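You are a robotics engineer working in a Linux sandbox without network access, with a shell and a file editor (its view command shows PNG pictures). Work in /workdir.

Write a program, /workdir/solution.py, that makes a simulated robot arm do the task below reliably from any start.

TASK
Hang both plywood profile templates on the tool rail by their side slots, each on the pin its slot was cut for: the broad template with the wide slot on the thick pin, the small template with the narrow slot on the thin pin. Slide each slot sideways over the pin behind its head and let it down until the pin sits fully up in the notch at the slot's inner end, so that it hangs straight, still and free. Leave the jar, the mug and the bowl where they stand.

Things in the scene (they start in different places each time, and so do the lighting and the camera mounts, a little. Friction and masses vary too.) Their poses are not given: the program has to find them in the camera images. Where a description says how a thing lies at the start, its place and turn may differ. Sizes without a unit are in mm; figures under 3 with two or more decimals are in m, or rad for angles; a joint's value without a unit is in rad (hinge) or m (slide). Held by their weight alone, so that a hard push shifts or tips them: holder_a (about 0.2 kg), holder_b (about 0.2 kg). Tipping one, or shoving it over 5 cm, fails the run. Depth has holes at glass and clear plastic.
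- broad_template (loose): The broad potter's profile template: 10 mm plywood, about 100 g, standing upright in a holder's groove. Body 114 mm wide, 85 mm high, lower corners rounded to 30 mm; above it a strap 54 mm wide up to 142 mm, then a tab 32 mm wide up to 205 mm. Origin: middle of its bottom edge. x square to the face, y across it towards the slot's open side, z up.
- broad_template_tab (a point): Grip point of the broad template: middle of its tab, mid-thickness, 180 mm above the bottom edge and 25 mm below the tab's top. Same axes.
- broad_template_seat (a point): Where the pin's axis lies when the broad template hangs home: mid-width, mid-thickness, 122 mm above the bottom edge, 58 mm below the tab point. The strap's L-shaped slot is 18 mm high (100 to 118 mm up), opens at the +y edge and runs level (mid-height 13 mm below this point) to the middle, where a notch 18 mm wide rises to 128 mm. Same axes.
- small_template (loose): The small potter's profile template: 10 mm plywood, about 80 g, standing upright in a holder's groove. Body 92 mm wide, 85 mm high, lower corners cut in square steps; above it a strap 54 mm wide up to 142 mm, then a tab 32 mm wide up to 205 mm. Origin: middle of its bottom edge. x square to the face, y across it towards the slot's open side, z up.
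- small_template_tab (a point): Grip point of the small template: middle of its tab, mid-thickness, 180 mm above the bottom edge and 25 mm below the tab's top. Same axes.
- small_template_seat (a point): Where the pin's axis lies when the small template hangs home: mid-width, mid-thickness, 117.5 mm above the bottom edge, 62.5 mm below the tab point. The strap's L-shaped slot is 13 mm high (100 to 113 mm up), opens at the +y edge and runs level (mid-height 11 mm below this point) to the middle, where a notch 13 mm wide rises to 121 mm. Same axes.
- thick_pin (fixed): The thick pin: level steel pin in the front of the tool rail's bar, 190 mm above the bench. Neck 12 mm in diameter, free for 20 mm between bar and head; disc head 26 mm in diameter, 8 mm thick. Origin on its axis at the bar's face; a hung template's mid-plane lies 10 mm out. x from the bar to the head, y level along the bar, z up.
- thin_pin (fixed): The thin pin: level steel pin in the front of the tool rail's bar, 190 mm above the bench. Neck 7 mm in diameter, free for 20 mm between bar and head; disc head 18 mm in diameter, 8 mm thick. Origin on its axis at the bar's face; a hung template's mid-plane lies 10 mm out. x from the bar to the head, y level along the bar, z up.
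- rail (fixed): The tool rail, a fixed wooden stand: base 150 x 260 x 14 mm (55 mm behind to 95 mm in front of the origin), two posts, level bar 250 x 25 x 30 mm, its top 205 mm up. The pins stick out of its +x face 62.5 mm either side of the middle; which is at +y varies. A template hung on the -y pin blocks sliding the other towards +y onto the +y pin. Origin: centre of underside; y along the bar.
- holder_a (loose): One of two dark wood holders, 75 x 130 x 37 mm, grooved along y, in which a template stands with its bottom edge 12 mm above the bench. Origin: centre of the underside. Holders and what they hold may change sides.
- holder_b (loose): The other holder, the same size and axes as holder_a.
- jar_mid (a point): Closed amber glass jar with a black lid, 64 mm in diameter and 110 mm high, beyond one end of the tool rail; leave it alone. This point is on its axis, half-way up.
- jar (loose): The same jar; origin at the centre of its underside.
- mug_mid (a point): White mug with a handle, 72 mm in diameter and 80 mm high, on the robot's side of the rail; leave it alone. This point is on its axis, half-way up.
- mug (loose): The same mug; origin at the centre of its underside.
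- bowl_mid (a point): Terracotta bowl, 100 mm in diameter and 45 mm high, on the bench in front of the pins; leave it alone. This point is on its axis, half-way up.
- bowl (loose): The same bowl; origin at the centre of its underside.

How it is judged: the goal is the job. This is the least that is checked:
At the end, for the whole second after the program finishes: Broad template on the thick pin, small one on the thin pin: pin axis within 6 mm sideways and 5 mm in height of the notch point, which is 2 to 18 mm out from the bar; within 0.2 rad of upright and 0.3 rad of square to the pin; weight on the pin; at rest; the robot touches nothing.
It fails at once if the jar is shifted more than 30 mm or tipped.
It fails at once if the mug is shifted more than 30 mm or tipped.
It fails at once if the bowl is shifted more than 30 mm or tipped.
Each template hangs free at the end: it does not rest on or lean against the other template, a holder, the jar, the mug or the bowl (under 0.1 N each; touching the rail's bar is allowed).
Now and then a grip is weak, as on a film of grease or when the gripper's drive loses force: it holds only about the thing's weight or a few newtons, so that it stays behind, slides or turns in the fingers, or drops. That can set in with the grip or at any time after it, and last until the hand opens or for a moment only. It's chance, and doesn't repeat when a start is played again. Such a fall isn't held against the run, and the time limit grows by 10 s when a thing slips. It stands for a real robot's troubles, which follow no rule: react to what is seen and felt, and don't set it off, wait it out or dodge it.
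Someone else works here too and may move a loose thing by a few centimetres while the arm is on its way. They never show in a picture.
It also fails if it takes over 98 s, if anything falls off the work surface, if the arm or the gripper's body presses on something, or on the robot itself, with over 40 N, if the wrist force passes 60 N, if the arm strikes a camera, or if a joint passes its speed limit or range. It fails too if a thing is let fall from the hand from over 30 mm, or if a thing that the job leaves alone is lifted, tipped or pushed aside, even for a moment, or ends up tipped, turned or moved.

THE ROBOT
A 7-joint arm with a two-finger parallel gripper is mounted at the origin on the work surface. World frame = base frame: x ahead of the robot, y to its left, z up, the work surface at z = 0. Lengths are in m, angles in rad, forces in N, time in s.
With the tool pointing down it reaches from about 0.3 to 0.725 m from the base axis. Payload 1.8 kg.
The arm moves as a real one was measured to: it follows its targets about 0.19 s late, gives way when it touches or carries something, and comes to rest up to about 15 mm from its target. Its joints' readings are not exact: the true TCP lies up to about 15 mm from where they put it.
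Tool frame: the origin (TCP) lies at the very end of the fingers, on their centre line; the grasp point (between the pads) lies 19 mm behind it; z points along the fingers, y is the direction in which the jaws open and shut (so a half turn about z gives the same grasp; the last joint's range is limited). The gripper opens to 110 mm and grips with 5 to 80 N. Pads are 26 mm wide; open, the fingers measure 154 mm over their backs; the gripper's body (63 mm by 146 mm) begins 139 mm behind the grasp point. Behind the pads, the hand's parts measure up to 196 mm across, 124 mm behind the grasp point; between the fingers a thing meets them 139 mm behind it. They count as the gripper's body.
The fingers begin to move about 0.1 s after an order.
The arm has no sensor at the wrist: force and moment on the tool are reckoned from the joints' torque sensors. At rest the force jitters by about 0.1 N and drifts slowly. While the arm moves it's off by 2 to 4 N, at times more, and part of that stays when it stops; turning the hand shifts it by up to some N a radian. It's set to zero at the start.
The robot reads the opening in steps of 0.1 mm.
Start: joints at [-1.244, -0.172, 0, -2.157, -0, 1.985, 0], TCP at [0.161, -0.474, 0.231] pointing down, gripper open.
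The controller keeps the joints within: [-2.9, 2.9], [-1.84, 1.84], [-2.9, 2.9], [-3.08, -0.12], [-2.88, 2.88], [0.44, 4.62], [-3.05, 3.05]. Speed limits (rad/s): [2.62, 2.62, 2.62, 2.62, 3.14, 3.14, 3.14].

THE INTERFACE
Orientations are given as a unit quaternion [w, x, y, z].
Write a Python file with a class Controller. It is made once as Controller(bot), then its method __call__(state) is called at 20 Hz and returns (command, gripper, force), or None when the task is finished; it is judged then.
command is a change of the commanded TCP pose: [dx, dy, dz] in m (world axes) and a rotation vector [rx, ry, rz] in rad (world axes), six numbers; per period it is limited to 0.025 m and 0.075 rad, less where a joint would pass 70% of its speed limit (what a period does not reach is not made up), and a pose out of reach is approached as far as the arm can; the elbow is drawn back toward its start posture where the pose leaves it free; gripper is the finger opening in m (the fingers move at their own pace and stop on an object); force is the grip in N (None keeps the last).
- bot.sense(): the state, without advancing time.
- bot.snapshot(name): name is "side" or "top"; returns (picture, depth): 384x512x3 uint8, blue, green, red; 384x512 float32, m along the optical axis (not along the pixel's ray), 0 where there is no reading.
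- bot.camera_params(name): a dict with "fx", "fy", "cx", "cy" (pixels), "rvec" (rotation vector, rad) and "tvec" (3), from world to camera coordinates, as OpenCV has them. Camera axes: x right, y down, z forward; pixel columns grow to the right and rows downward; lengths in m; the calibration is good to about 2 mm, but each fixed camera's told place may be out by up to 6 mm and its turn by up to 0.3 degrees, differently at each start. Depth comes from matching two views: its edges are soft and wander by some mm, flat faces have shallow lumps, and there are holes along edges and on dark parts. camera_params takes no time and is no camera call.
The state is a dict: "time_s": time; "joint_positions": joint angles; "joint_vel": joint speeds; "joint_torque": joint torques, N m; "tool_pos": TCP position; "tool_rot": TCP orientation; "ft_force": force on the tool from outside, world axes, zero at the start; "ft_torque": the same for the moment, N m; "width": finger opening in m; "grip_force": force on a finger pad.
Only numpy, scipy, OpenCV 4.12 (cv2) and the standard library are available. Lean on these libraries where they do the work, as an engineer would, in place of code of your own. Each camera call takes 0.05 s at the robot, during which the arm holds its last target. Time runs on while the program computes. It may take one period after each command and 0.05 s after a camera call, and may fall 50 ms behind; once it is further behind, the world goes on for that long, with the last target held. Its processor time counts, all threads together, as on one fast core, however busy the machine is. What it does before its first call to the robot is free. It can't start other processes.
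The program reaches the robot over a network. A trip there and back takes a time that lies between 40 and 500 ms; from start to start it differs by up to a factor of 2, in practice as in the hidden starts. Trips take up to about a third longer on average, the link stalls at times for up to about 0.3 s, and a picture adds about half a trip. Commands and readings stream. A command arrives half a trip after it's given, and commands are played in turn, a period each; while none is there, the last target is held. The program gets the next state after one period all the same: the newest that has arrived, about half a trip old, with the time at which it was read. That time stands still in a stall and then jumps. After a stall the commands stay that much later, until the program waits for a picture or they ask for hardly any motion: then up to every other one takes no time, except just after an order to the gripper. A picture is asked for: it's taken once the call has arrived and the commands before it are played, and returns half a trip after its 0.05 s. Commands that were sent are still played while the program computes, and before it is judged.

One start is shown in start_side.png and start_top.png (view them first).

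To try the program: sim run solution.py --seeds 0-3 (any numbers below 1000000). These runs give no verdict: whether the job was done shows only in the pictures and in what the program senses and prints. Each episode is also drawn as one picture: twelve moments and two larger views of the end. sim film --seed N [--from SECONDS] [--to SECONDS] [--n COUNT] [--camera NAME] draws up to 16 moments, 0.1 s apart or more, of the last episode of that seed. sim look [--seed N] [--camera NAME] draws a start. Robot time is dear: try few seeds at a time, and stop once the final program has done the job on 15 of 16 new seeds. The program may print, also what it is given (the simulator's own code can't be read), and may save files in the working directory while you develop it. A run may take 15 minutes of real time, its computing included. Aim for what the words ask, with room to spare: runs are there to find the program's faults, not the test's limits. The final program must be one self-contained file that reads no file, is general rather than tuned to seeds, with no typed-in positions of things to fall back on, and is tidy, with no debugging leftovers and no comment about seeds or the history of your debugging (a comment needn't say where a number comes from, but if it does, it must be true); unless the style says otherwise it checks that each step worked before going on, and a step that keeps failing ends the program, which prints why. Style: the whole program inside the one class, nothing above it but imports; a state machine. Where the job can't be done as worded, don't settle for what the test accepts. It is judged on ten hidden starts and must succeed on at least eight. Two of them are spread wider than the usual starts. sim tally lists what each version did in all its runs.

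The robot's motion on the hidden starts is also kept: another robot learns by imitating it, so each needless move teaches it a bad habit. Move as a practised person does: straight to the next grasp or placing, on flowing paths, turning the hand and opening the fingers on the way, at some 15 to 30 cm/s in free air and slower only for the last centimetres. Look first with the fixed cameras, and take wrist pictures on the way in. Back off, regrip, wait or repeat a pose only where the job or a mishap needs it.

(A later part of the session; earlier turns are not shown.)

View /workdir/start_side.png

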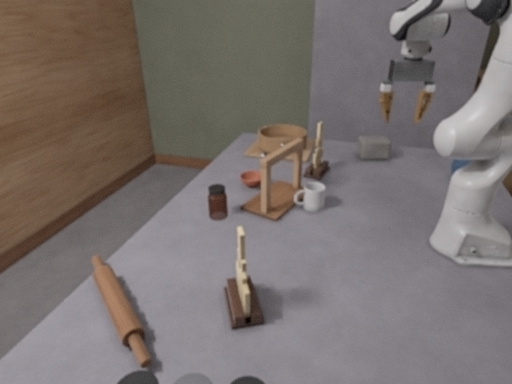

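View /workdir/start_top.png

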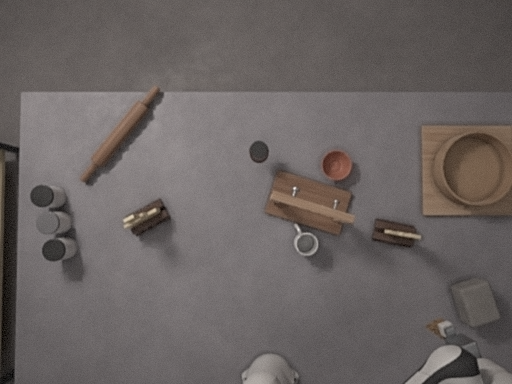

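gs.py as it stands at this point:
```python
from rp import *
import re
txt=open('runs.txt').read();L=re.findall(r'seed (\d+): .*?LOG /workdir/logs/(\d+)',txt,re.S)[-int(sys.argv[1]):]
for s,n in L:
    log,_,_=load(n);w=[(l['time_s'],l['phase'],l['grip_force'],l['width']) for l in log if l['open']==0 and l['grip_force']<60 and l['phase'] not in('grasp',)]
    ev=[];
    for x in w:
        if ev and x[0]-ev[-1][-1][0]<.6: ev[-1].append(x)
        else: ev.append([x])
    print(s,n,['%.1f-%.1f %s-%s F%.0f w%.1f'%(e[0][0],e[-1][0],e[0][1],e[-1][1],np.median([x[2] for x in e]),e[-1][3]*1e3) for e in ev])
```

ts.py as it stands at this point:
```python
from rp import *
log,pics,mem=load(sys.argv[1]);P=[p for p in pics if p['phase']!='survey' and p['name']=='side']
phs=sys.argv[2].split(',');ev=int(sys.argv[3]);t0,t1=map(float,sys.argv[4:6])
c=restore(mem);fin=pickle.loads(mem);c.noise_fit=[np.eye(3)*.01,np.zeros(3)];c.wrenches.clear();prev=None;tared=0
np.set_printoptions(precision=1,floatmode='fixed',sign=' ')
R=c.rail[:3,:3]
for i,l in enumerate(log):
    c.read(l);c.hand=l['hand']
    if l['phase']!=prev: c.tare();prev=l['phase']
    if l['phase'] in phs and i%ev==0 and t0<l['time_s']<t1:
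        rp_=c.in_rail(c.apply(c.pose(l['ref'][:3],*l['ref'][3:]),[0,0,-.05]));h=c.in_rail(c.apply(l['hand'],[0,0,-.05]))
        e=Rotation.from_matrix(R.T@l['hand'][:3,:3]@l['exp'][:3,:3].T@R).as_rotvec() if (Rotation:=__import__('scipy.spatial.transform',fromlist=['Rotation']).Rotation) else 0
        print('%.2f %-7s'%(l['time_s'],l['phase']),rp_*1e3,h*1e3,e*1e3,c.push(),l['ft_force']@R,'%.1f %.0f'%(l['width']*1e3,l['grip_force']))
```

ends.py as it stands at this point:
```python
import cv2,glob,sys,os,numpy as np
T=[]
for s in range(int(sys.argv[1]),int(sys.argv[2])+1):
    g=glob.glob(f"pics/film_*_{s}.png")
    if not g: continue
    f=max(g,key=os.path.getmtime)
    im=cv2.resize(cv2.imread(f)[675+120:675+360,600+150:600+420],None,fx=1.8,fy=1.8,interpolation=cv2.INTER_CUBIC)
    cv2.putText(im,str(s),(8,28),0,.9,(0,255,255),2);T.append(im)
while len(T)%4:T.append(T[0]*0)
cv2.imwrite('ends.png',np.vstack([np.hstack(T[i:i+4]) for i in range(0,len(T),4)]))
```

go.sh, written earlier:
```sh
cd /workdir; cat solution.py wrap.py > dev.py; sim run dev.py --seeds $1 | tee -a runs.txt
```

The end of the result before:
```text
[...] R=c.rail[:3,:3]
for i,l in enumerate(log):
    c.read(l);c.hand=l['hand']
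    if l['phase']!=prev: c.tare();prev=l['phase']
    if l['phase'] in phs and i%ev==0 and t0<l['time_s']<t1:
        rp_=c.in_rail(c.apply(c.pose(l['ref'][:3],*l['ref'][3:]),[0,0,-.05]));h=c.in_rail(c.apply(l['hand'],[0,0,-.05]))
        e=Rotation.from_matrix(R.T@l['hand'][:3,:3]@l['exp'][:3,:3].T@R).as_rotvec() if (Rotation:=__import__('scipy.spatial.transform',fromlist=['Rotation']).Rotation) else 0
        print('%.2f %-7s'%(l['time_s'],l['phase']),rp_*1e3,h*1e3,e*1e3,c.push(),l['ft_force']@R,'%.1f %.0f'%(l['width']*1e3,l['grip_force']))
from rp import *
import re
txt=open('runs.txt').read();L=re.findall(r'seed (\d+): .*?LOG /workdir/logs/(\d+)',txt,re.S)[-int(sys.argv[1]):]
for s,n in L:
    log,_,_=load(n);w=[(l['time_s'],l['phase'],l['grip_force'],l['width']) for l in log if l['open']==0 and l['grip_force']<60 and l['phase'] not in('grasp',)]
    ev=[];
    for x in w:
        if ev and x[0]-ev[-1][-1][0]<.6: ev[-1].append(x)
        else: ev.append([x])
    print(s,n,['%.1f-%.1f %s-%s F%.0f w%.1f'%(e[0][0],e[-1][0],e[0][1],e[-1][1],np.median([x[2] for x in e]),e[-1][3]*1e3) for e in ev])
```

```bash
cd /workdir && python3 gs.py 3; python3 cl.py 3; python3 ts.py 110871435 grasp,carry,recover 2 17 21 | cut -c1-160; echo; python3 ts.py 110871435 touch,slide,lower 3 6 14; echo;  python3 ts.py 149998247 touch,slide,lower 3 20 30
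```

```text
107 149998247 []
112 110871435 ['18.0-18.6 carry-carry F11 w5.3']
114 128926391 []
107 {'rail0': 38, 'pins0': 15, 'jar0': 37, 'fing': 17, 'rail1': 39, 'pins1': 18, 'jar1': 212, 'hung': 83} q4max -1.70 q7 2.37
112 {'rail0': 38, 'pins0': 14, 'jar0': 100, 'fing': 10, 'rail1': 40, 'pins1': 14, 'jar1': 35, 'hung': 49} q4max -1.43 q7 2.23
114 {'rail0': 39, 'pins0': 17, 'jar0': 97, 'fing': 15, 'rail1': 39, 'pins1': 18, 'jar1': 34, 'hung': 40} q4max -1.77 q7 1.85
17.02 grasp   [-126.1  232.0  121.0] [-128.1  232.7  148.4] [-12.3   5.3   7.9] [-0.5  0.1  1.5] [ 0.5 -0.5  2.9] 60.0 0
17.12 grasp   [-126.1  232.0  121.0] [-129.3  233.7  136.2] [-12.1   8.0   9.2] [ 0.1 -0.1  0.6] [ 1.8 -1.0  1.7] 60.0 0
17.23 grasp   [-126.1  232.0  121.0] [-130.4  234.0  126.6] [-12.6  10.7   9.6] [ 0.6 -0.4 -0.7] [ 2.0 -1.0 -0.2] 60.0 0
17.32 grasp   [-126.1  232.0  121.0] [-131.1  233.9  121.2] [-13.5  12.7   9.6] [-0.1 -0.1  0.4] [ 0.3 -0.5 -1.1] 60.0 0
17.43 grasp   [-126.1  232.0  121.0] [-131.1  233.9  120.1] [-13.5  13.2   9.5] [ 0.3 -0.3  0.0] [-0.5 -0.9 -0.6] 60.0 0
17.52 grasp   [-126.1  232.0  121.0] [-130.6  234.1  120.2] [-12.5  12.6   8.9] [ 0.7 -0.4  0.1] [ 0.2 -0.6 -0.4] 60.0 0
17.62 grasp   [-126.1  232.0  121.0] [-130.2  234.0  120.2] [-12.0  12.4   8.1] [ 0.2 -0.3  0.6] [ 0.4 -1.1  0.1] 48.4 0
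17.73 grasp   [-126.1  232.0  121.0] [-129.6  233.7  120.2] [-11.6  12.4   6.7] [ 0.4 -0.2  0.8] [ 2.4 -0.3  2.3] 12.5 0
17.82 carry   [-126.1  232.0  125.8] [-128.0  234.2  120.3] [-9.1 10.0  5.5] [-1.1  0.2 -0.6] [ 0.4 -1.9  0.4] 7.8 70
17.93 carry   [-126.1  232.0  135.9] [-127.8  234.0  120.3] [-9.0 10.0  5.0] [-0.1 -0.0 -0.1] [ 0.6 -2.1  0.6] 7.8 70
18.02 carry   [-126.1  232.0  147.9] [-127.5  233.8  120.3] [-8.9 10.1  4.3] [ 0.8 -0.2 -0.7] [ 1.6 -2.0  0.2] 9.4 12
18.12 carry   [-126.1  232.1  159.9] [-127.0  233.4  120.3] [-8.8 10.3  3.1] [ 0.6 -0.1  0.1] [ 2.4 -0.8  1.1] 9.4 11
18.23 carry   [-125.9  232.1  174.5] [-126.3  233.5  120.8] [-7.9  9.7  2.6] [ 0.7 -0.5 -1.8] [ 1.8 -1.9 -1.4] 9.4 11
18.32 carry   [-124.2  232.1  192.6] [-125.0  234.2  123.9] [-5.9  8.2  3.7] [ 0.6 -0.8 -3.0] [-0.3 -1.7 -5.3] 9.4 11
18.43 carry   [-117.1  232.2  205.2] [-124.0  234.4  132.1] [-5.8  7.8  9.3] [-0.2 -0.5 -1.6] [ 2.3 -1.2  0.1] 9.2 11
18.52 carry   [-100.9  232.4  213.7] [-122.6  234.9  144.5] [-4.5  6.3 21.2] [ 0.9 -0.6 -2.3] [ 2.0 -2.0 -1.5] 8.6 11
18.62 carry   [-76.6 232.6 221.8] [-121.2  235.5  160.0] [-2.7  4.7 30.7] [ 1.3 -0.5 -2.5] [ 2.0 -1.8 -2.6] 5.3 6
18.73 recover [-76.6 232.6 221.8] [-119.3  236.2  178.2] [  0.0   2.7  32.2] [-0.5  0.3  1.8] [ 1.2  1.5 -0.1] 0.7 0
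18.82 recover [-76.6 232.6 221.8] [-114.8  237.2  195.7] [  5.4   0.1  35.7] [-1.3  0.4  3.4] [ 0.0  0.6  0.7] 0.4 0
18.93 recover [-76.6 232.6 221.8] [-105.1  237.1  209.8] [12.0 -2.8 33.0] [-1.3  0.4  2.9] [-0.2  0.2  1.3] 0.4 0
19.02 recover [-76.6 232.6 221.8] [-90.5 235.5 220.3] [16.9 -6.9 13.7] [-0.4  0.0  3.1] [ 2.5 -0.2  2.7] 12.1 0
19.12 recover [-76.6 232.6 221.8] [-80.3 234.3 223.9] [18.8 -6.6  6.1] [ 0.0 -0.0  2.9] [ 2.7 -1.2  3.5] 47.8 0

8.05 touch   [  56.2   11.4  192.3] [ 58.5 -13.7 198.4] [-19.7  24.1  16.0] [ 0.1 -0.2 -0.1] [ 1.6 -1.6  0.1] 7.6 70
8.20 touch   [  46.5   11.4  192.3] [ 58.6  -4.3 194.3] [-15.6  23.8  13.8] [ 0.1 -0.5 -0.0] [ 0.7 -2.0 -0.3] 7.6 70
8.35 touch   [  41.5   11.4  192.3] [  56.8    2.5  191.8] [-13.5  25.9  13.7] [ 0.9 -1.5 -1.9] [ 3.0 -1.6 -1.8] 7.6 70
8.50 touch   [  37.5   11.4  192.3] [  52.0    5.3  189.9] [-15.1  30.2  15.3] [ 0.4 -0.6 -0.4] [ 2.3  0.5 -1.6] 7.6 70
8.65 touch   [  33.7   11.4  192.3] [  45.5    5.6  189.2] [-18.9  31.8  16.0] [-0.0 -0.3  0.1] [ 1.9 -1.3  1.1] 7.6 70
8.80 touch   [  29.9   11.4  192.3] [  40.1    5.8  190.3] [-21.8  30.0  16.2] [-0.2 -0.2  0.6] [-0.7 -1.8  0.5] 7.6 70
8.95 touch   [  26.2   11.4  192.3] [  35.7    6.2  191.6] [-23.4  27.8  16.1] [ 0.4 -0.9 -0.7] [ 2.2 -1.3  0.0] 7.6 70
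9.10 touch   [  22.4   11.4  192.3] [  32.0    6.9  192.4] [-24.1  25.8  15.8] [ 0.7 -1.2 -1.4] [ 3.1 -1.7 -1.2] 7.6 70
9.25 touch   [  18.7   11.4  192.3] [  29.0    8.1  193.0] [-23.9  22.5  15.4] [ 0.8 -0.6 -0.3] [ 3.0 -0.1 -1.4] 7.6 70
9.40 slide   [  32.8   14.0  192.3] [  28.8    9.4  193.8] [-21.2  14.5  14.0] [ 1.8 -0.6  0.2] [ 2.9 -3.2 -0.5] 7.6 70
9.55 slide   [  32.9   18.3  192.3] [  28.7   10.3  194.3] [-18.4   7.4  12.2] [ 3.5 -1.6 -0.7] [ 4.7 -4.5 -1.0] 7.6 70
9.70 slide   [  33.0   23.0  192.3] [  29.0   10.9  194.7] [-15.8   4.2  11.0] [ 0.8 -0.3  0.3] [ 2.6 -2.1  0.3] 7.6 70
9.85 slide   [  33.0   27.8  192.3] [  29.1   11.8  193.8] [-13.8   6.2  10.2] [-0.2 -0.4 -0.0] [ 0.9 -3.4 -0.4] 7.6 70
10.00 slide   [  33.0   32.6  192.3] [  29.1   16.1  192.4] [-11.5   8.4   9.9] [-0.3 -0.2  0.1] [ 1.3 -0.8 -1.4] 7.6 70
10.15 slide   [  33.0   37.4  192.3] [  29.2   22.2  191.4] [-9.1 10.0 10.0] [-0.4 -0.1  0.2] [ 2.4 -3.2  0.5] 7.6 70
10.30 slide   [  33.0   42.2  192.3] [  29.4   28.1  190.8] [-6.8 11.6  9.9] [-1.1  0.6  1.2] [ 0.0 -0.7  1.0] 7.6 70
10.45 slide   [  33.0   47.0  192.3] [  29.7   33.8  190.5] [-4.4 12.7  9.7] [-0.7  0.0  0.0] [-0.2 -0.3 -0.3] 7.6 70
10.60 slide   [  33.0   51.8  192.3] [  30.5   39.3  190.6] [-1.8 13.0  9.4] [-0.6 -0.2 -0.2] [ 3.0 -1.9 -1.2] 7.6 70
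10.75 slide   [  33.0   56.6  192.3] [  31.6   44.7  190.9] [  0.4  12.7   9.1] [-0.5 -0.2 -0.5] [ 1.8 -2.3 -1.4] 7.6 70
10.90 slide   [  33.0   59.6  192.3] [  32.9   49.7  191.3] [  1.4  11.6   9.0] [-0.8  0.1  0.3] [ 2.8 -0.4 -1.1] 7.6 70
11.05 slide   [  33.0   62.6  192.3] [  34.1   54.7  191.6] [  2.0  10.5   9.1] [-0.6 -0.1 -0.1] [ 1.2 -2.9 -0.7] 7.6 70
11.20 slide   [  33.0   65.6  192.3] [  35.0   59.4  191.8] [ 2.5  9.5  9.2] [-0.6 -0.0 -0.0] [ 3.0  1.4 -1.6] 7.6 70
11.35 slide   [  33.0   68.6  192.3] [  35.6   62.9  191.9] [ 2.9  9.0  9.3] [-0.8  0.1  0.3] [ 0.9 -1.0 -0.0] 7.6 70
11.50 slide   [  33.0   71.6  192.3] [  35.9   65.8  192.0] [ 3.2  8.5  9.2] [-0.7 -0.1  0.1] [ 1.5 -2.2 -0.0] 7.6 70
11.65 slide   [  33.0   74.6  192.3] [  35.7   68.8  192.1] [ 3.5  8.0  9.1] [-0.6 -0.2 -0.1] [ 0.6 -0.5 -0.9] 7.6 70
11.80 slide   [  33.0   77.6  192.3] [  35.3   71.7  192.2] [ 3.2  7.5  9.3] [-0.7 -1.1  0.2] [ 3.3 -3.9  0.9] 7.6 70
11.95 lower   [  33.4   71.3  188.4] [  35.5   71.9  192.0] [-1.2  5.6  8.7] [-0.2 -0.4  0.4] [ 3.4 -3.8  1.8] 7.6 70
12.10 lower   [  33.8   70.6  181.2] [  35.5   72.1  191.9] [-4.6  4.1  8.0] [-0.2 -1.6  0.2] [ 3.1 -3.2  1.3] 7.6 70
12.25 lower   [  33.9   70.4  176.4] [  35.6   72.1  191.8] [-8.3  2.3  7.6] [-0.6 -2.1  1.1] [ 1.5 -3.2  1.0] 7.6 70
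12.40 lower   [  34.0   70.4  172.0] [  36.2   70.2  190.3] [-8.7  5.1  3.8] [-0.2  1.6 -0.0] [ 0.4  0.6 -0.2] 7.6 70
12.55 lower   [  34.0   70.4  167.8] [  35.9   68.1  186.0] [-10.7  12.1   0.3] [-0.3  2.1  0.7] [ 1.2 -0.7  2.1] 7.6 70
12.70 lower   [  34.0   70.4  163.6] [  35.5   68.1  180.9] [-11.1  15.1   0.5] [-1.7  1.1  5.4] [-0.4 -2.8 11.2] 7.6 70

22.69 touch   [  60.5 -117.6  190.2] [  68.1 -129.9  200.5] [ 13.8  21.0  17.3] [ 0.2 -0.5  0.6] [ 0.4  4.1  0.8] 7.5 70
22.84 touch   [  48.9 -117.6  190.2] [  67.0 -125.3  191.3] [ 13.1  21.0  16.5] [-0.4  0.3 -0.6] [ 1.2  4.2 -1.7] 7.5 70
22.99 touch   [  43.1 -117.6  190.2] [  63.3 -121.5  186.4] [ 11.6  22.2  17.5] [-0.0  0.5 -0.8] [ 1.9  6.4 -2.1] 7.5 70
23.14 touch   [  38.9 -117.6  190.2] [  53.4 -121.4  186.4] [  8.2  24.8  14.1] [-0.1  0.2 -0.2] [ 2.2  5.3 -1.7] 7.5 70
23.29 touch   [  35.0 -117.6  190.2] [  43.6 -122.4  189.4] [  4.1  24.1   8.6] [-0.2 -0.2  0.5] [ 1.7  6.5  1.9] 7.5 70
23.44 touch   [  31.2 -117.6  190.2] [  37.1 -122.4  192.1] [  1.0  22.2   6.2] [-0.5  0.3 -0.1] [ 4.1  3.8 -1.2] 7.5 70
23.59 touch   [  27.5 -117.6  190.2] [  32.4 -121.6  193.2] [-0.6 21.7  5.6] [-0.4  0.2  0.0] [ 2.0  5.3  0.0] 7.5 70
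23.74 touch   [  23.7 -117.6  190.2] [  28.5 -120.7  192.9] [-1.3 21.9  5.6] [ 0.1 -0.3  1.0] [ 0.6  3.6 -0.5] 7.5 70
23.89 touch   [  20.0 -117.6  190.2] [  24.7 -119.7  192.1] [-1.8 22.4  5.7] [-0.2  0.2  0.2] [ 3.1  4.5 -0.2] 7.5 70
24.04 touch   [  16.2 -117.6  190.2] [  20.9 -118.8  191.2] [-2.2 22.8  5.5] [ 0.1 -0.3  0.9] [ 3.0  4.0 -0.3] 7.5 70
24.19 touch   [  12.5 -117.6  190.2] [  17.0 -118.2  190.6] [-2.6 23.0  4.8] [ 0.2 -0.5  1.2] [ 2.2  4.2  0.2] 7.5 70
24.34 touch   [   8.7 -117.6  190.2] [  13.9 -117.9  190.4] [-3.4 21.4  3.8] [ 0.1  0.5 -0.5] [ 4.6  4.8 -2.5] 7.5 70
24.49 slide   [  17.6 -113.1  190.2] [  13.6 -118.0  190.9] [-5.6 13.9  3.4] [ 1.5  0.2 -0.6] [ 3.7  4.6 -2.9] 7.5 70
24.64 slide   [  17.8 -108.4  190.2] [  13.5 -118.0  191.2] [-7.3  7.5  3.2] [ 1.6  0.6 -1.8] [ 4.1  4.9 -3.7] 7.5 70
24.79 slide   [  17.8 -103.6  190.2] [  14.4 -115.3  191.2] [-7.4  6.8  8.6] [-0.4 -0.4  0.6] [ 3.8  3.1 -1.2] 7.5 70
24.94 slide   [ 17.8 -98.8 190.2] [  15.6 -109.6  190.5] [-6.9  8.0 13.5] [-0.4 -0.2  0.6] [ 0.4  4.6 -1.0] 7.5 70
25.09 slide   [ 17.8 -94.0 190.2] [  16.7 -104.4  190.2] [-6.4  8.7 14.9] [-0.8  0.3 -0.3] [ 1.5  4.5 -1.1] 7.5 70
25.24 slide   [ 17.8 -89.2 190.2] [ 17.7 -99.8 190.1] [-6.1  8.9 15.0] [-0.3 -0.4  0.8] [ 2.2  4.3  0.9] 7.5 70
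25.39 slide   [ 17.8 -84.4 190.2] [ 18.6 -95.5 190.1] [-5.9  8.9 14.8] [-0.4 -0.3  0.6] [ 4.1  4.1 -1.5] 7.5 70
25.54 slide   [ 17.8 -79.6 190.2] [ 19.5 -91.0 190.1] [-5.7  8.9 14.6] [-0.7 -0.0  0.1] [ 1.8  4.5 -1.4] 7.5 70
25.69 slide   [ 17.8 -74.8 190.2] [ 20.4 -86.5 190.1] [-5.5  9.0 14.6] [-0.6 -0.2  0.4] [ 1.7  3.4 -1.0] 7.5 70
25.84 slide   [ 17.8 -70.0 190.2] [ 21.2 -82.0 190.1] [-5.2  9.0 14.5] [-0.3 -0.5  1.1] [ 0.6  2.2  0.0] 7.5 70
25.99 slide   [ 17.8 -66.4 190.2] [ 22.0 -77.5 190.1] [-5.0  9.0 14.4] [-1.3  0.7 -1.2] [ 0.6  4.4 -3.2] 7.5 70
26.14 slide   [ 17.8 -63.4 190.2] [ 22.8 -73.0 190.1] [-4.8  9.1 14.3] [-0.5 -0.2  0.3] [ 2.6  4.4 -2.5] 7.5 70
26.29 slide   [ 17.8 -60.4 190.2] [ 23.4 -68.8 190.1] [-4.6  9.2 14.4] [-0.6 -0.0  0.2] [ 1.5  3.5 -0.8] 7.5 70
26.44 slide   [ 17.8 -57.4 190.2] [ 23.6 -65.7 189.7] [-4.3  9.9 14.3] [-0.6 -0.3  0.5] [ 1.9  4.9 -1.0] 7.5 70
26.59 slide   [ 17.8 -54.4 190.2] [ 23.3 -63.0 189.2] [-4.0 11.1 14.1] [ 0.1 -2.1  0.8] [ 2.3  0.9 -0.8] 7.5 70
26.74 lower   [ 18.2 -63.4 186.1] [ 22.8 -62.8 189.4] [-4.2 10.8 12.1] [ 0.0 -0.7 -0.4] [ 1.7  1.5 -0.7] 7.5 70
26.89 lower   [ 18.7 -64.1 178.7] [ 21.8 -62.4 189.8] [-4.5 10.2 10.3] [-0.1 -1.6 -1.5] [ 1.7  1.3 -0.4] 7.5 70
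27.04 lower   [ 18.8 -64.2 173.8] [ 20.7 -63.1 189.9] [-5.4  8.8  7.8] [-0.1 -0.2  0.3] [ 3.3  4.8  1.2] 7.5 70
27.19 lower   [ 18.8 -64.3 169.5] [ 16.7 -66.0 184.4] [-2.9 14.8  0.6] [-1.0  3.1 -0.3] [ 0.8  3.1 -0.5] 7.5 70
27.34 lower   [ 18.8 -64.3 165.2] [ 14.7 -67.0 177.5] [-1.9 16.0 -2.2] [-1.4  3.6  6.4] [-0.3  5.4 12.9] 7.5 70
numpy/_core/fromnumeric.py:3860: RuntimeWarning: Mean of empty slice.
  return _methods._mean(a, axis=axis, dtype=dtype,
numpy/_core/_methods.py:144: RuntimeWarning: invalid value encountered in scalar divide
  ret = ret.dtype.type(ret / rcount)
numpy/_core/fromnumeric.py:3860: RuntimeWarning: Mean of empty slice.
  return _methods._mean(a, axis=axis, dtype=dtype,
numpy/_core/_methods.py:144: RuntimeWarning: invalid value encountered in scalar divide
  ret = ret.dtype.type(ret / rcount)
numpy/_core/fromnumeric.py:3860: RuntimeWarning: Mean of empty slice.
  return _methods._mean(a, axis=axis, dtype=dtype,
numpy/_core/_methods.py:144: RuntimeWarning: invalid value encountered in scalar divide
  ret = ret.dtype.type(ret / rcount)
```

```bash
cd /workdir && sim run solution.py --seeds 200-207 | tee -a final.txt | grep -v "drawn"; sim tally | tail -1; python3 ends.py 200 207
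```

View /workdir/ends.png

```text
seed 200: ran (40.28 s, 0.44 s of it while the program computed)
  peaks (forces smoothed over 0.04 s; joint_speed as a share of its limit): {'wrist_N': 13.2, 'joint_speed': 0.4}
  printed:
     23.4 s  small template: the grip is weak
     38.9 s  both templates hang still
seed 201: ran (30.87 s, 0.39 s of it while the program computed)
  peaks (forces smoothed over 0.04 s; joint_speed as a share of its limit): {'wrist_N': 7.84, 'joint_speed': 0.4}
  printed:
     29.5 s  both templates hang still
seed 202: ran (40.52 s, 0.38 s of it while the program computed)
  peaks (forces smoothed over 0.04 s; joint_speed as a share of its limit): {'wrist_N': 8.7, 'joint_speed': 0.33}
  printed:
     21.6 s  small template: the grip is weak
     26.9 s  small template: the grip is weak
     39.2 s  both templates hang still
seed 203: ran (37.1 s, 0.51 s of it while the program computed)
  peaks (forces smoothed over 0.04 s; joint_speed as a share of its limit): {'wrist_N': 8.75, 'joint_speed': 0.31}
  printed:
     22.0 s  small template: the grip is weak
     35.7 s  both templates hang still
seed 204: ran (31.78 s, 0.35 s of it while the program computed)
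  peaks (forces smoothed over 0.04 s; joint_speed as a share of its limit): {'wrist_N': 7.46, 'joint_speed': 0.45}
  printed:
     30.4 s  both templates hang still
seed 205: ran (31.74 s, 0.43 s of it while the program computed)
  peaks (forces smoothed over 0.04 s; joint_speed as a share of its limit): {'wrist_N': 9.42, 'joint_speed': 0.35}
  printed:
     30.4 s  both templates hang still
seed 206: ran (38.34 s, 0.42 s of it while the program computed)
  peaks (forces smoothed over 0.04 s; joint_speed as a share of its limit): {'wrist_N': 12.46, 'joint_speed': 0.46}
  printed:
     27.6 s  small template: the pin is not in the notch
     30.0 s  small template: the pin is not in the notch
     37.0 s  both templates hang still
seed 207: ran (32.61 s, 0.39 s of it while the program computed)
  peaks (forces smoothed over 0.04 s; joint_speed as a share of its limit): {'wrist_N': 10.81, 'joint_speed': 0.33}
  printed:
     31.2 s  both templates hang still
8 run
version 11, solution.py as it stands: 8 runs, on seeds 200-207; peak wrist force 13 N, highest fall 0 mm, largest shift of a thing to be left alone 10 mm
```

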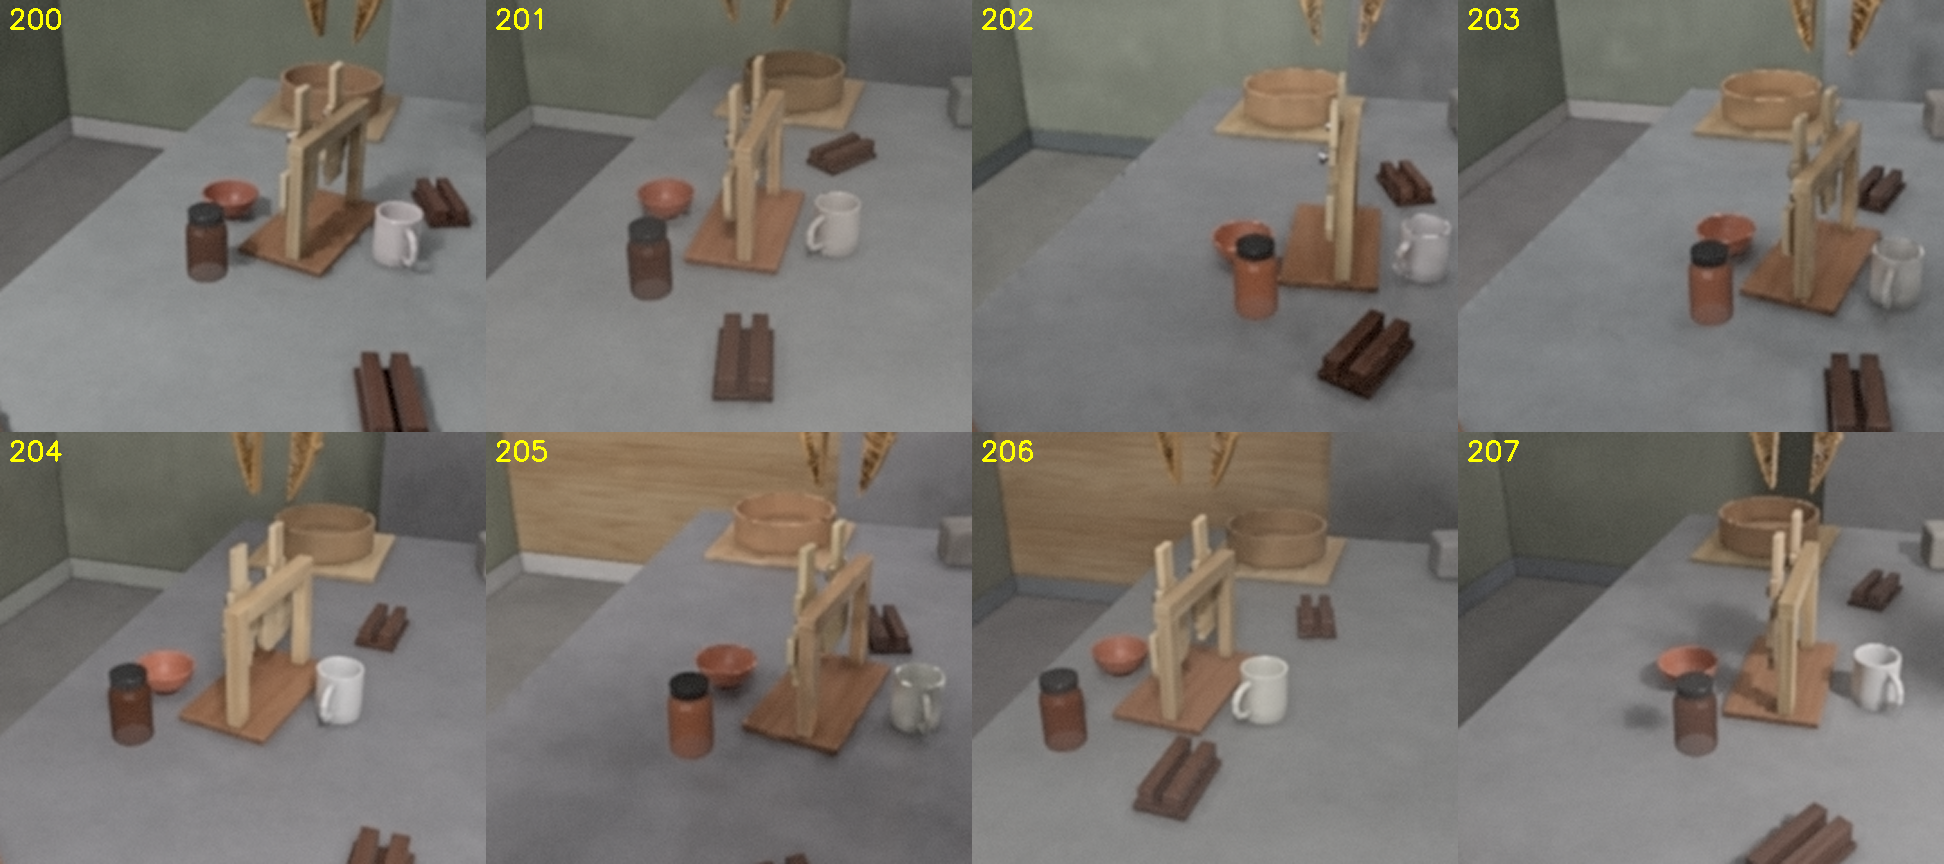

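```bash
cd /workdir && sh go.sh 206 && n=$(grep -o 'logs/[0-9]*' runs.txt | tail -1 | cut -d/ -f2) && python3 gs.py 1 && python3 ts.py $n touch,slide,lower,release 2 22 36 2>/dev/null
```

```text
seed 206: ran (32.91 s, 0.44 s of it while the program computed)
  peaks (forces smoothed over 0.04 s; joint_speed as a share of its limit): {'wrist_N': 8.95, 'joint_speed': 0.45}
  printed:
    LOG /workdir/logs/836455745.pkl
     31.5 s  both templates hang still
seed 206 drawn, picture: /workdir/pics/film_70_206.png
1 run
206 836455745 []
22.06 touch   [  33.7 -116.7  192.3] [  57.2 -117.6  189.0] [-16.7  17.2 -15.5] [-0.5  2.1 -1.3] [-0.2  2.7 -1.2] 7.8 70
22.16 touch   [  31.2 -116.7  192.3] [  51.9 -116.8  191.2] [-15.2  17.8 -15.3] [-0.4  1.6 -0.8] [ 2.9  2.6 -0.1] 7.8 70
22.26 touch   [  28.7 -116.7  192.3] [  47.6 -115.5  192.9] [-13.6  18.1 -14.3] [-0.3  1.3 -0.4] [ 0.0  1.6  0.3] 7.8 70
22.36 touch   [  26.2 -116.7  192.3] [  44.2 -114.1  194.0] [-12.1  18.6 -13.0] [-0.4  1.7 -1.0] [-0.8 -0.6 -2.6] 7.8 70
22.46 touch   [  23.7 -116.7  192.3] [  41.2 -112.9  194.5] [-10.9  19.0 -12.0] [-0.2  1.3 -0.5] [-0.9  1.5 -0.1] 7.8 70
22.56 touch   [  21.2 -116.7  192.3] [  38.6 -112.2  194.5] [-10.0  19.3 -11.4] [ 0.1  0.2  0.1] [ 2.4  0.7  1.8] 7.8 70
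22.66 touch   [  18.7 -116.7  192.3] [  36.1 -111.8  194.4] [ -9.4  19.6 -11.2] [ 0.3 -0.4  0.5] [ 1.3  0.5  0.1] 7.8 70
22.76 touch   [  16.2 -116.7  192.3] [  33.6 -111.7  194.1] [ -9.0  19.9 -11.5] [-0.1  0.9 -0.5] [ 0.7  1.8  0.5] 7.8 70
22.86 touch   [  13.7 -116.7  192.3] [  31.1 -111.8  193.7] [ -8.5  20.1 -12.0] [-0.0  0.8 -0.4] [ 1.1  1.0 -0.7] 7.8 70
22.96 touch   [  11.2 -116.7  192.3] [  28.6 -112.2  193.3] [ -7.8  20.4 -12.9] [-0.0  0.7 -0.3] [ 0.4  0.3 -0.7] 7.8 70
23.06 touch   [   8.7 -116.7  192.3] [  26.0 -112.8  192.9] [ -7.0  20.6 -14.4] [-0.2  1.4 -0.8] [-0.9  1.2  0.7] 7.8 70
23.16 touch   [   6.2 -116.7  192.3] [  23.5 -113.5  192.6] [ -6.3  20.7 -15.5] [-0.1  1.1 -0.4] [-0.4  2.0 -0.4] 7.8 70
23.26 touch   [   3.7 -116.7  192.3] [  21.0 -114.3  192.3] [ -5.6  20.9 -16.1] [-0.1  0.8 -0.4] [ 1.3 -0.3 -0.5] 7.8 70
23.36 slide   [  23.8 -114.4  192.3] [  20.4 -114.9  192.5] [ -5.1  16.3 -15.7] [ 0.8 -0.1 -0.0] [ 1.6  0.4 -1.5] 7.8 70
23.46 slide   [  24.2 -110.5  192.3] [  20.4 -115.1  192.7] [ -4.7  11.1 -15.1] [ 1.5  1.0 -0.6] [ 2.5  1.3 -1.5] 7.8 70
23.56 slide   [  24.3 -107.0  192.3] [  20.3 -115.2  192.8] [ -4.4   6.2 -14.4] [ 2.4  0.9 -0.6] [ 4.6  2.2 -2.4] 7.8 70
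23.66 slide   [  24.4 -103.8  192.3] [  20.3 -115.1  192.8] [ -4.0   1.6 -13.8] [ 2.9  0.6 -1.1] [ 3.7  1.0 -1.8] 7.8 70
23.76 slide   [  24.4 -100.5  192.3] [  20.4 -114.3  192.9] [ -3.6   1.1 -12.7] [ 1.4 -0.8 -0.0] [ 1.2  0.1 -0.7] 7.8 70
23.86 slide   [ 24.4 -97.3 192.3] [  21.1 -111.6  193.0] [-2.3  0.5 -9.0] [-0.6 -0.3  0.2] [-0.5  0.5 -0.9] 7.8 70
23.96 slide   [ 24.4 -94.1 192.3] [  21.8 -107.5  192.6] [-0.3  0.5 -3.3] [-0.5 -0.4  0.3] [ 0.7  0.8 -0.7] 7.8 70
24.06 slide   [ 24.4 -90.9 192.3] [  22.4 -103.7  192.2] [ 1.6  0.6  2.1] [-0.4 -0.6  0.4] [ 0.3  0.9 -1.5] 7.8 70
24.16 slide   [ 24.4 -87.7 192.3] [  23.1 -100.4  191.9] [ 3.3  0.5  6.4] [-0.5 -0.4  0.2] [-0.2  0.9 -0.7] 7.8 70
24.26 slide   [ 24.4 -84.5 192.3] [ 23.7 -97.7 191.7] [  4.6   0.2  10.2] [-0.5 -0.4  0.1] [ 1.3  0.7 -0.4] 7.8 70
24.36 slide   [ 24.4 -81.3 192.3] [ 24.3 -94.9 191.6] [ 5.6 -0.2 12.1] [-0.6 -0.5  0.2] [-0.7  0.3  1.2] 7.8 70
24.46 slide   [ 24.4 -78.1 192.3] [ 24.8 -91.7 191.6] [ 6.5 -0.5 12.8] [-0.5 -0.5  0.1] [ 0.5 -0.3 -1.4] 7.8 70
24.56 slide   [ 24.4 -74.9 192.3] [ 25.2 -88.2 191.7] [ 7.3 -0.8 13.2] [-0.3 -1.2  0.7] [-0.1 -0.5  1.3] 7.8 70
24.66 slide   [ 24.4 -71.7 192.3] [ 25.5 -84.6 191.8] [ 8.1 -1.1 13.3] [-0.3 -1.5  0.8] [-0.4  1.0  1.5] 7.8 70
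24.76 slide   [ 24.4 -69.1 192.3] [ 25.7 -81.0 191.8] [ 8.8 -1.3 13.3] [-0.6  0.0 -0.0] [-0.8  1.3  0.4] 7.8 70
24.86 slide   [ 24.4 -67.1 192.3] [ 25.8 -77.6 191.9] [ 9.6 -1.4 13.3] [-0.5 -0.3  0.1] [ 2.2  1.3 -1.3] 7.8 70
24.96 slide   [ 24.4 -65.1 192.3] [ 25.9 -74.2 191.9] [10.3 -1.3 13.2] [-0.4 -1.0  0.5] [ 0.4  0.6 -0.9] 7.8 70
25.06 slide   [ 24.4 -63.1 192.3] [ 25.9 -71.0 191.9] [10.9 -1.3 13.1] [-0.6  0.2 -0.2] [ 1.2  1.6 -0.3] 7.8 70
25.16 slide   [ 24.4 -61.1 192.3] [ 26.0 -68.0 191.9] [11.5 -1.3 13.1] [-0.6  0.2 -0.2] [ 1.3  1.8 -0.8] 7.8 70
25.26 slide   [ 24.4 -59.1 192.3] [ 26.0 -65.7 191.9] [11.6 -1.3 12.9] [-0.7 -1.2 -1.0] [-1.8  0.2  0.3] 7.8 70
25.36 slide   [ 24.4 -57.1 192.3] [ 26.0 -65.7 191.9] [11.2 -1.3 11.6] [-0.6 -1.8 -1.4] [-1.8  0.5  0.1] 7.8 70
25.46 lower   [ 25.0 -66.7 185.4] [ 26.0 -65.7 191.9] [11.3 -1.3 10.4] [ 0.2 -0.5 -0.2] [-1.2 -0.5 -0.0] 7.8 70
25.56 lower   [ 25.3 -67.0 181.1] [ 26.0 -65.6 191.9] [10.9 -1.2  9.5] [ 0.4 -1.4 -0.3] [ 0.1 -1.1 -0.7] 7.8 70
25.66 lower   [ 25.3 -67.1 177.8] [ 26.0 -65.5 191.9] [ 9.2 -1.2  8.9] [ 0.7 -2.1 -0.6] [ 0.4 -1.6 -1.6] 7.8 70
25.76 lower   [ 25.4 -67.2 174.8] [ 26.0 -65.8 191.8] [ 7.6 -1.0  8.7] [ 0.3 -0.8  0.2] [-1.3 -0.4 -0.2] 7.8 70
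25.86 lower   [ 25.4 -67.2 171.9] [ 25.7 -66.0 190.5] [ 7.6  0.9  8.3] [-0.2  1.8  1.2] [-2.5  1.2  0.1] 7.8 70
25.96 lower   [ 25.4 -67.2 169.1] [ 25.1 -66.0 187.6] [ 7.6  5.1  8.3] [ 0.2  0.3  1.9] [-0.7 -0.4  1.4] 7.8 70
26.06 lower   [ 25.4 -67.2 166.3] [ 23.8 -66.0 183.8] [  7.7  11.1   8.3] [ 0.0  1.8  1.1] [-0.7  2.7 -0.1] 7.8 70
26.16 lower   [ 25.4 -67.2 163.5] [ 22.9 -66.0 180.8] [  7.8  14.9   8.3] [-0.0  1.6  1.9] [-1.0  2.1  1.8] 7.8 70
26.26 lower   [ 25.4 -67.2 160.7] [ 23.3 -66.1 180.9] [  7.7  14.1   8.2] [-1.0  2.0  5.1] [-1.6  2.3  4.3] 7.8 70
26.36 release [ 25.4 -67.2 180.8] [ 23.3 -66.0 180.8] [  7.8  14.0   8.3] [-1.1  0.4  2.6] [-2.2  2.3  5.8] 7.8 70
26.46 release [ 25.4 -67.2 180.8] [ 23.3 -66.0 180.7] [  7.8  14.0   8.3] [-1.8  0.4  4.6] [-2.6  1.8  7.4] 7.8 70
26.56 release [ 25.4 -67.2 180.8] [ 23.3 -66.0 180.6] [  7.8  13.8   8.2] [-2.4  0.4  6.4] [-3.0  2.3  9.8] 7.8 70
26.66 release [ 25.4 -67.2 180.8] [ 23.5 -66.0 180.8] [  7.7  13.4   8.2] [-1.4  0.5  4.2] [-1.0  2.6  5.6] 7.8 70
26.76 release [ 25.4 -67.2 180.8] [ 23.7 -66.0 181.1] [  7.8  12.8   8.3] [ 0.2  0.2 -1.4] [-0.7  1.6  1.3] 8.5 27
```

```bash
cd /workdir && ls pics/*_206.png && python3 -c "
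import cv2,glob,numpy as np
a,b=[cv2.resize(cv2.imread(f)[675+150:675+290,600+210:600+320],None,fx=5,fy=5,interpolation=cv2.INTER_CUBIC) for f in sorted(glob.glob('pics/film_*_206.png'))]
g=[cv2.cvtColor(x,6) for x in(a,b)]
cv2.imwrite('o.png',np.hstack([a,b,cv2.merge([g[0],g[0],g[1]])]))"; sim run solution.py --seeds 208-215 | tee -a final.txt | grep -v "drawn"; sim tally | tail -4; python3 ends.py 208 215
```

View /workdir/o.png

View /workdir/ends.png

```text
pics/film_69_206.png
pics/film_70_206.png
seed 208: ran (34.83 s, 0.36 s of it while the program computed)
  peaks (forces smoothed over 0.04 s; joint_speed as a share of its limit): {'wrist_N': 9.81, 'joint_speed': 0.48}
  printed:
     33.4 s  both templates hang still
seed 209: ran (30.68 s, 0.41 s of it while the program computed)
  peaks (forces smoothed over 0.04 s; joint_speed as a share of its limit): {'wrist_N': 7.18, 'joint_speed': 0.39}
  printed:
     29.3 s  both templates hang still
seed 210: ran (32.34 s, 0.44 s of it while the program computed)
  peaks (forces smoothed over 0.04 s; joint_speed as a share of its limit): {'wrist_N': 9.25, 'joint_speed': 0.44}
  printed:
     30.9 s  both templates hang still
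seed 211: ran (36.9 s, 0.42 s of it while the program computed)
  peaks (forces smoothed over 0.04 s; joint_speed as a share of its limit): {'wrist_N': 9.75, 'joint_speed': 0.34}
  printed:
     21.1 s  broad template: the grip is weak
     35.5 s  both templates hang still
seed 212: ran (35.08 s, 0.38 s of it while the program computed)
  peaks (forces smoothed over 0.04 s; joint_speed as a share of its limit): {'wrist_N': 10.79, 'joint_speed': 0.24}
  printed:
     33.7 s  both templates hang still
seed 213: ran (32.78 s, 0.39 s of it while the program computed)
  peaks (forces smoothed over 0.04 s; joint_speed as a share of its limit): {'wrist_N': 9.62, 'joint_speed': 0.36}
  printed:
     31.4 s  both templates hang still
seed 214: ran (31.53 s, 0.44 s of it while the program computed)
  peaks (forces smoothed over 0.04 s; joint_speed as a share of its limit): {'wrist_N': 9.77, 'joint_speed': 0.25}
  printed:
     30.2 s  both templates hang still
seed 215: ran (31.02 s, 0.38 s of it while the program computed)
  peaks (forces smoothed over 0.04 s; joint_speed as a share of its limit): {'wrist_N': 9.24, 'joint_speed': 0.38}
  printed:
     29.7 s  both templates hang still
8 run
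version 8, dev.py: 3 runs, on seeds 16-18; peak wrist force 9 N, highest fall 0 mm, largest shift of a thing to be left alone 18 mm
version 9, solution.py: 16 runs, on seeds 100-115; peak wrist force 12 N, highest fall 0 mm, largest shift of a thing to be left alone 11 mm
version 10, dev.py: 4 runs, on seeds 107,112,114,206; peak wrist force 10 N, highest fall 0 mm, largest shift of a thing to be left alone 10 mm
version 11, solution.py as it stands: 16 runs, on seeds 200-215; peak wrist force 13 N, highest fall 0 mm, largest shift of a thing to be left alone 12 mm
```

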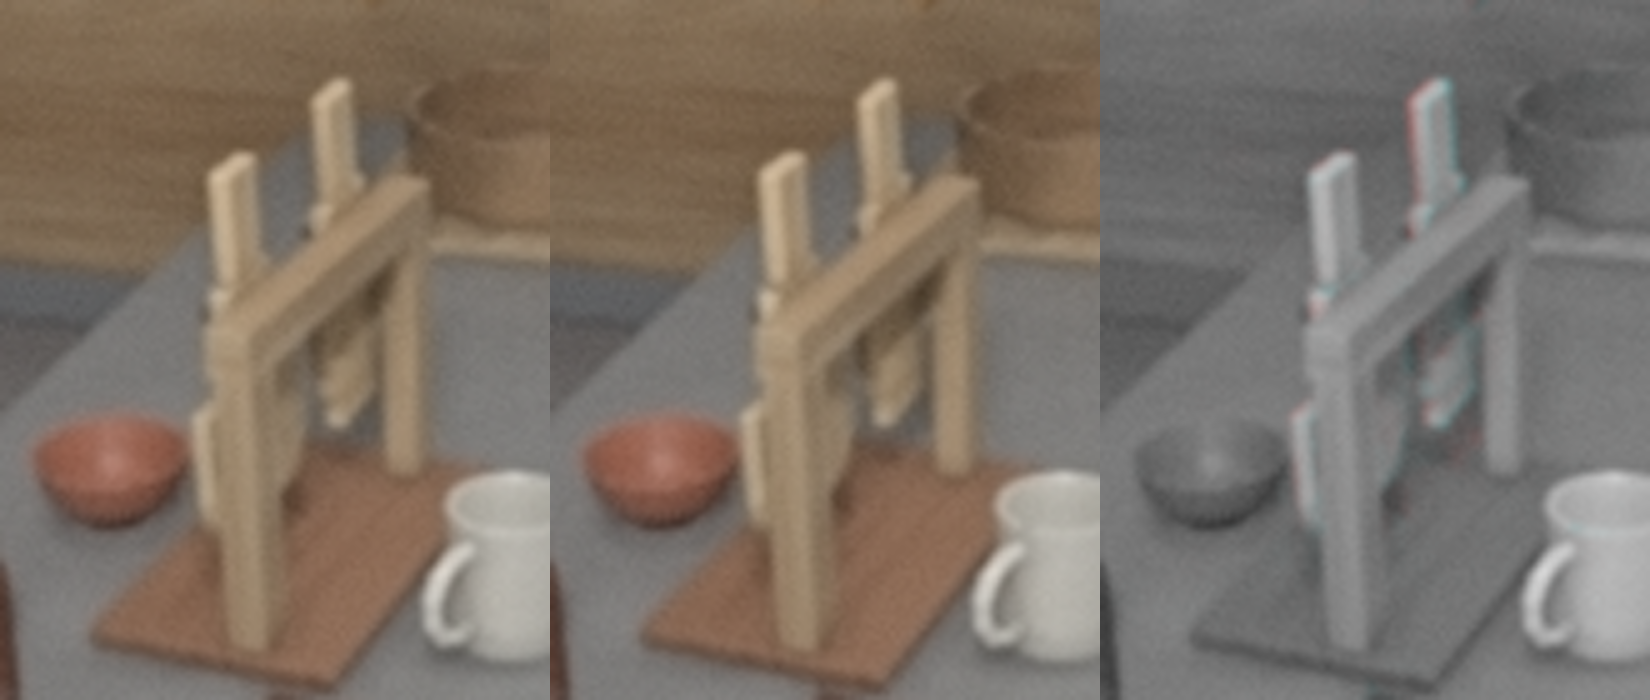

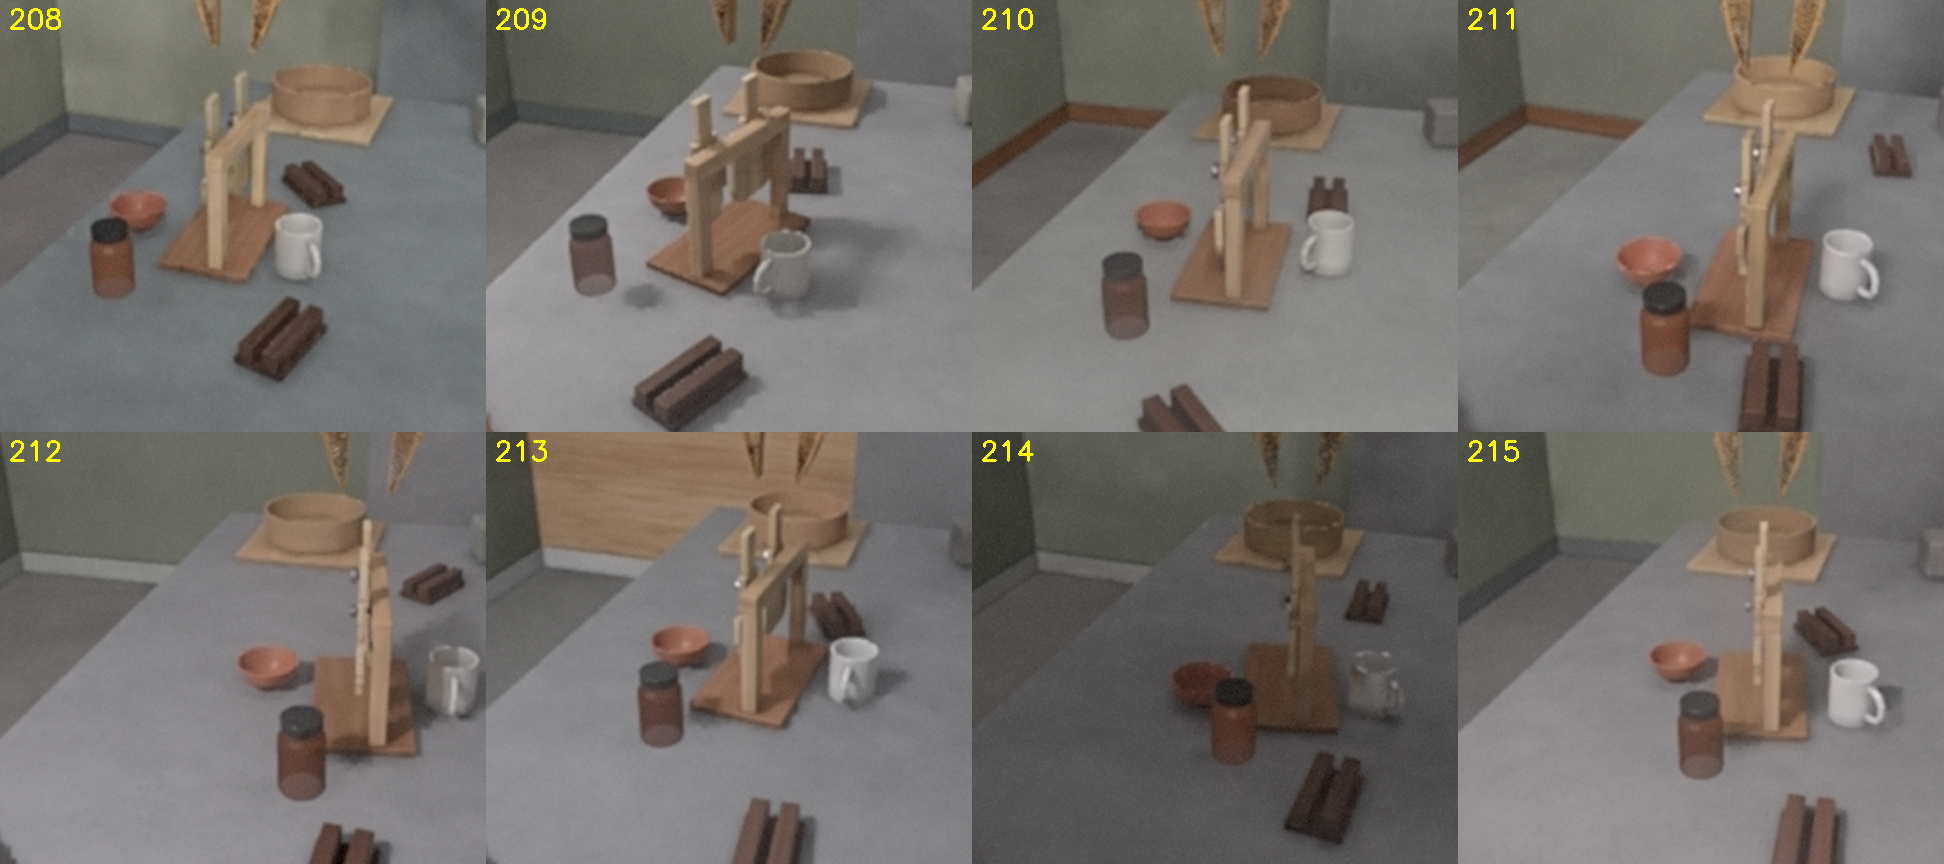

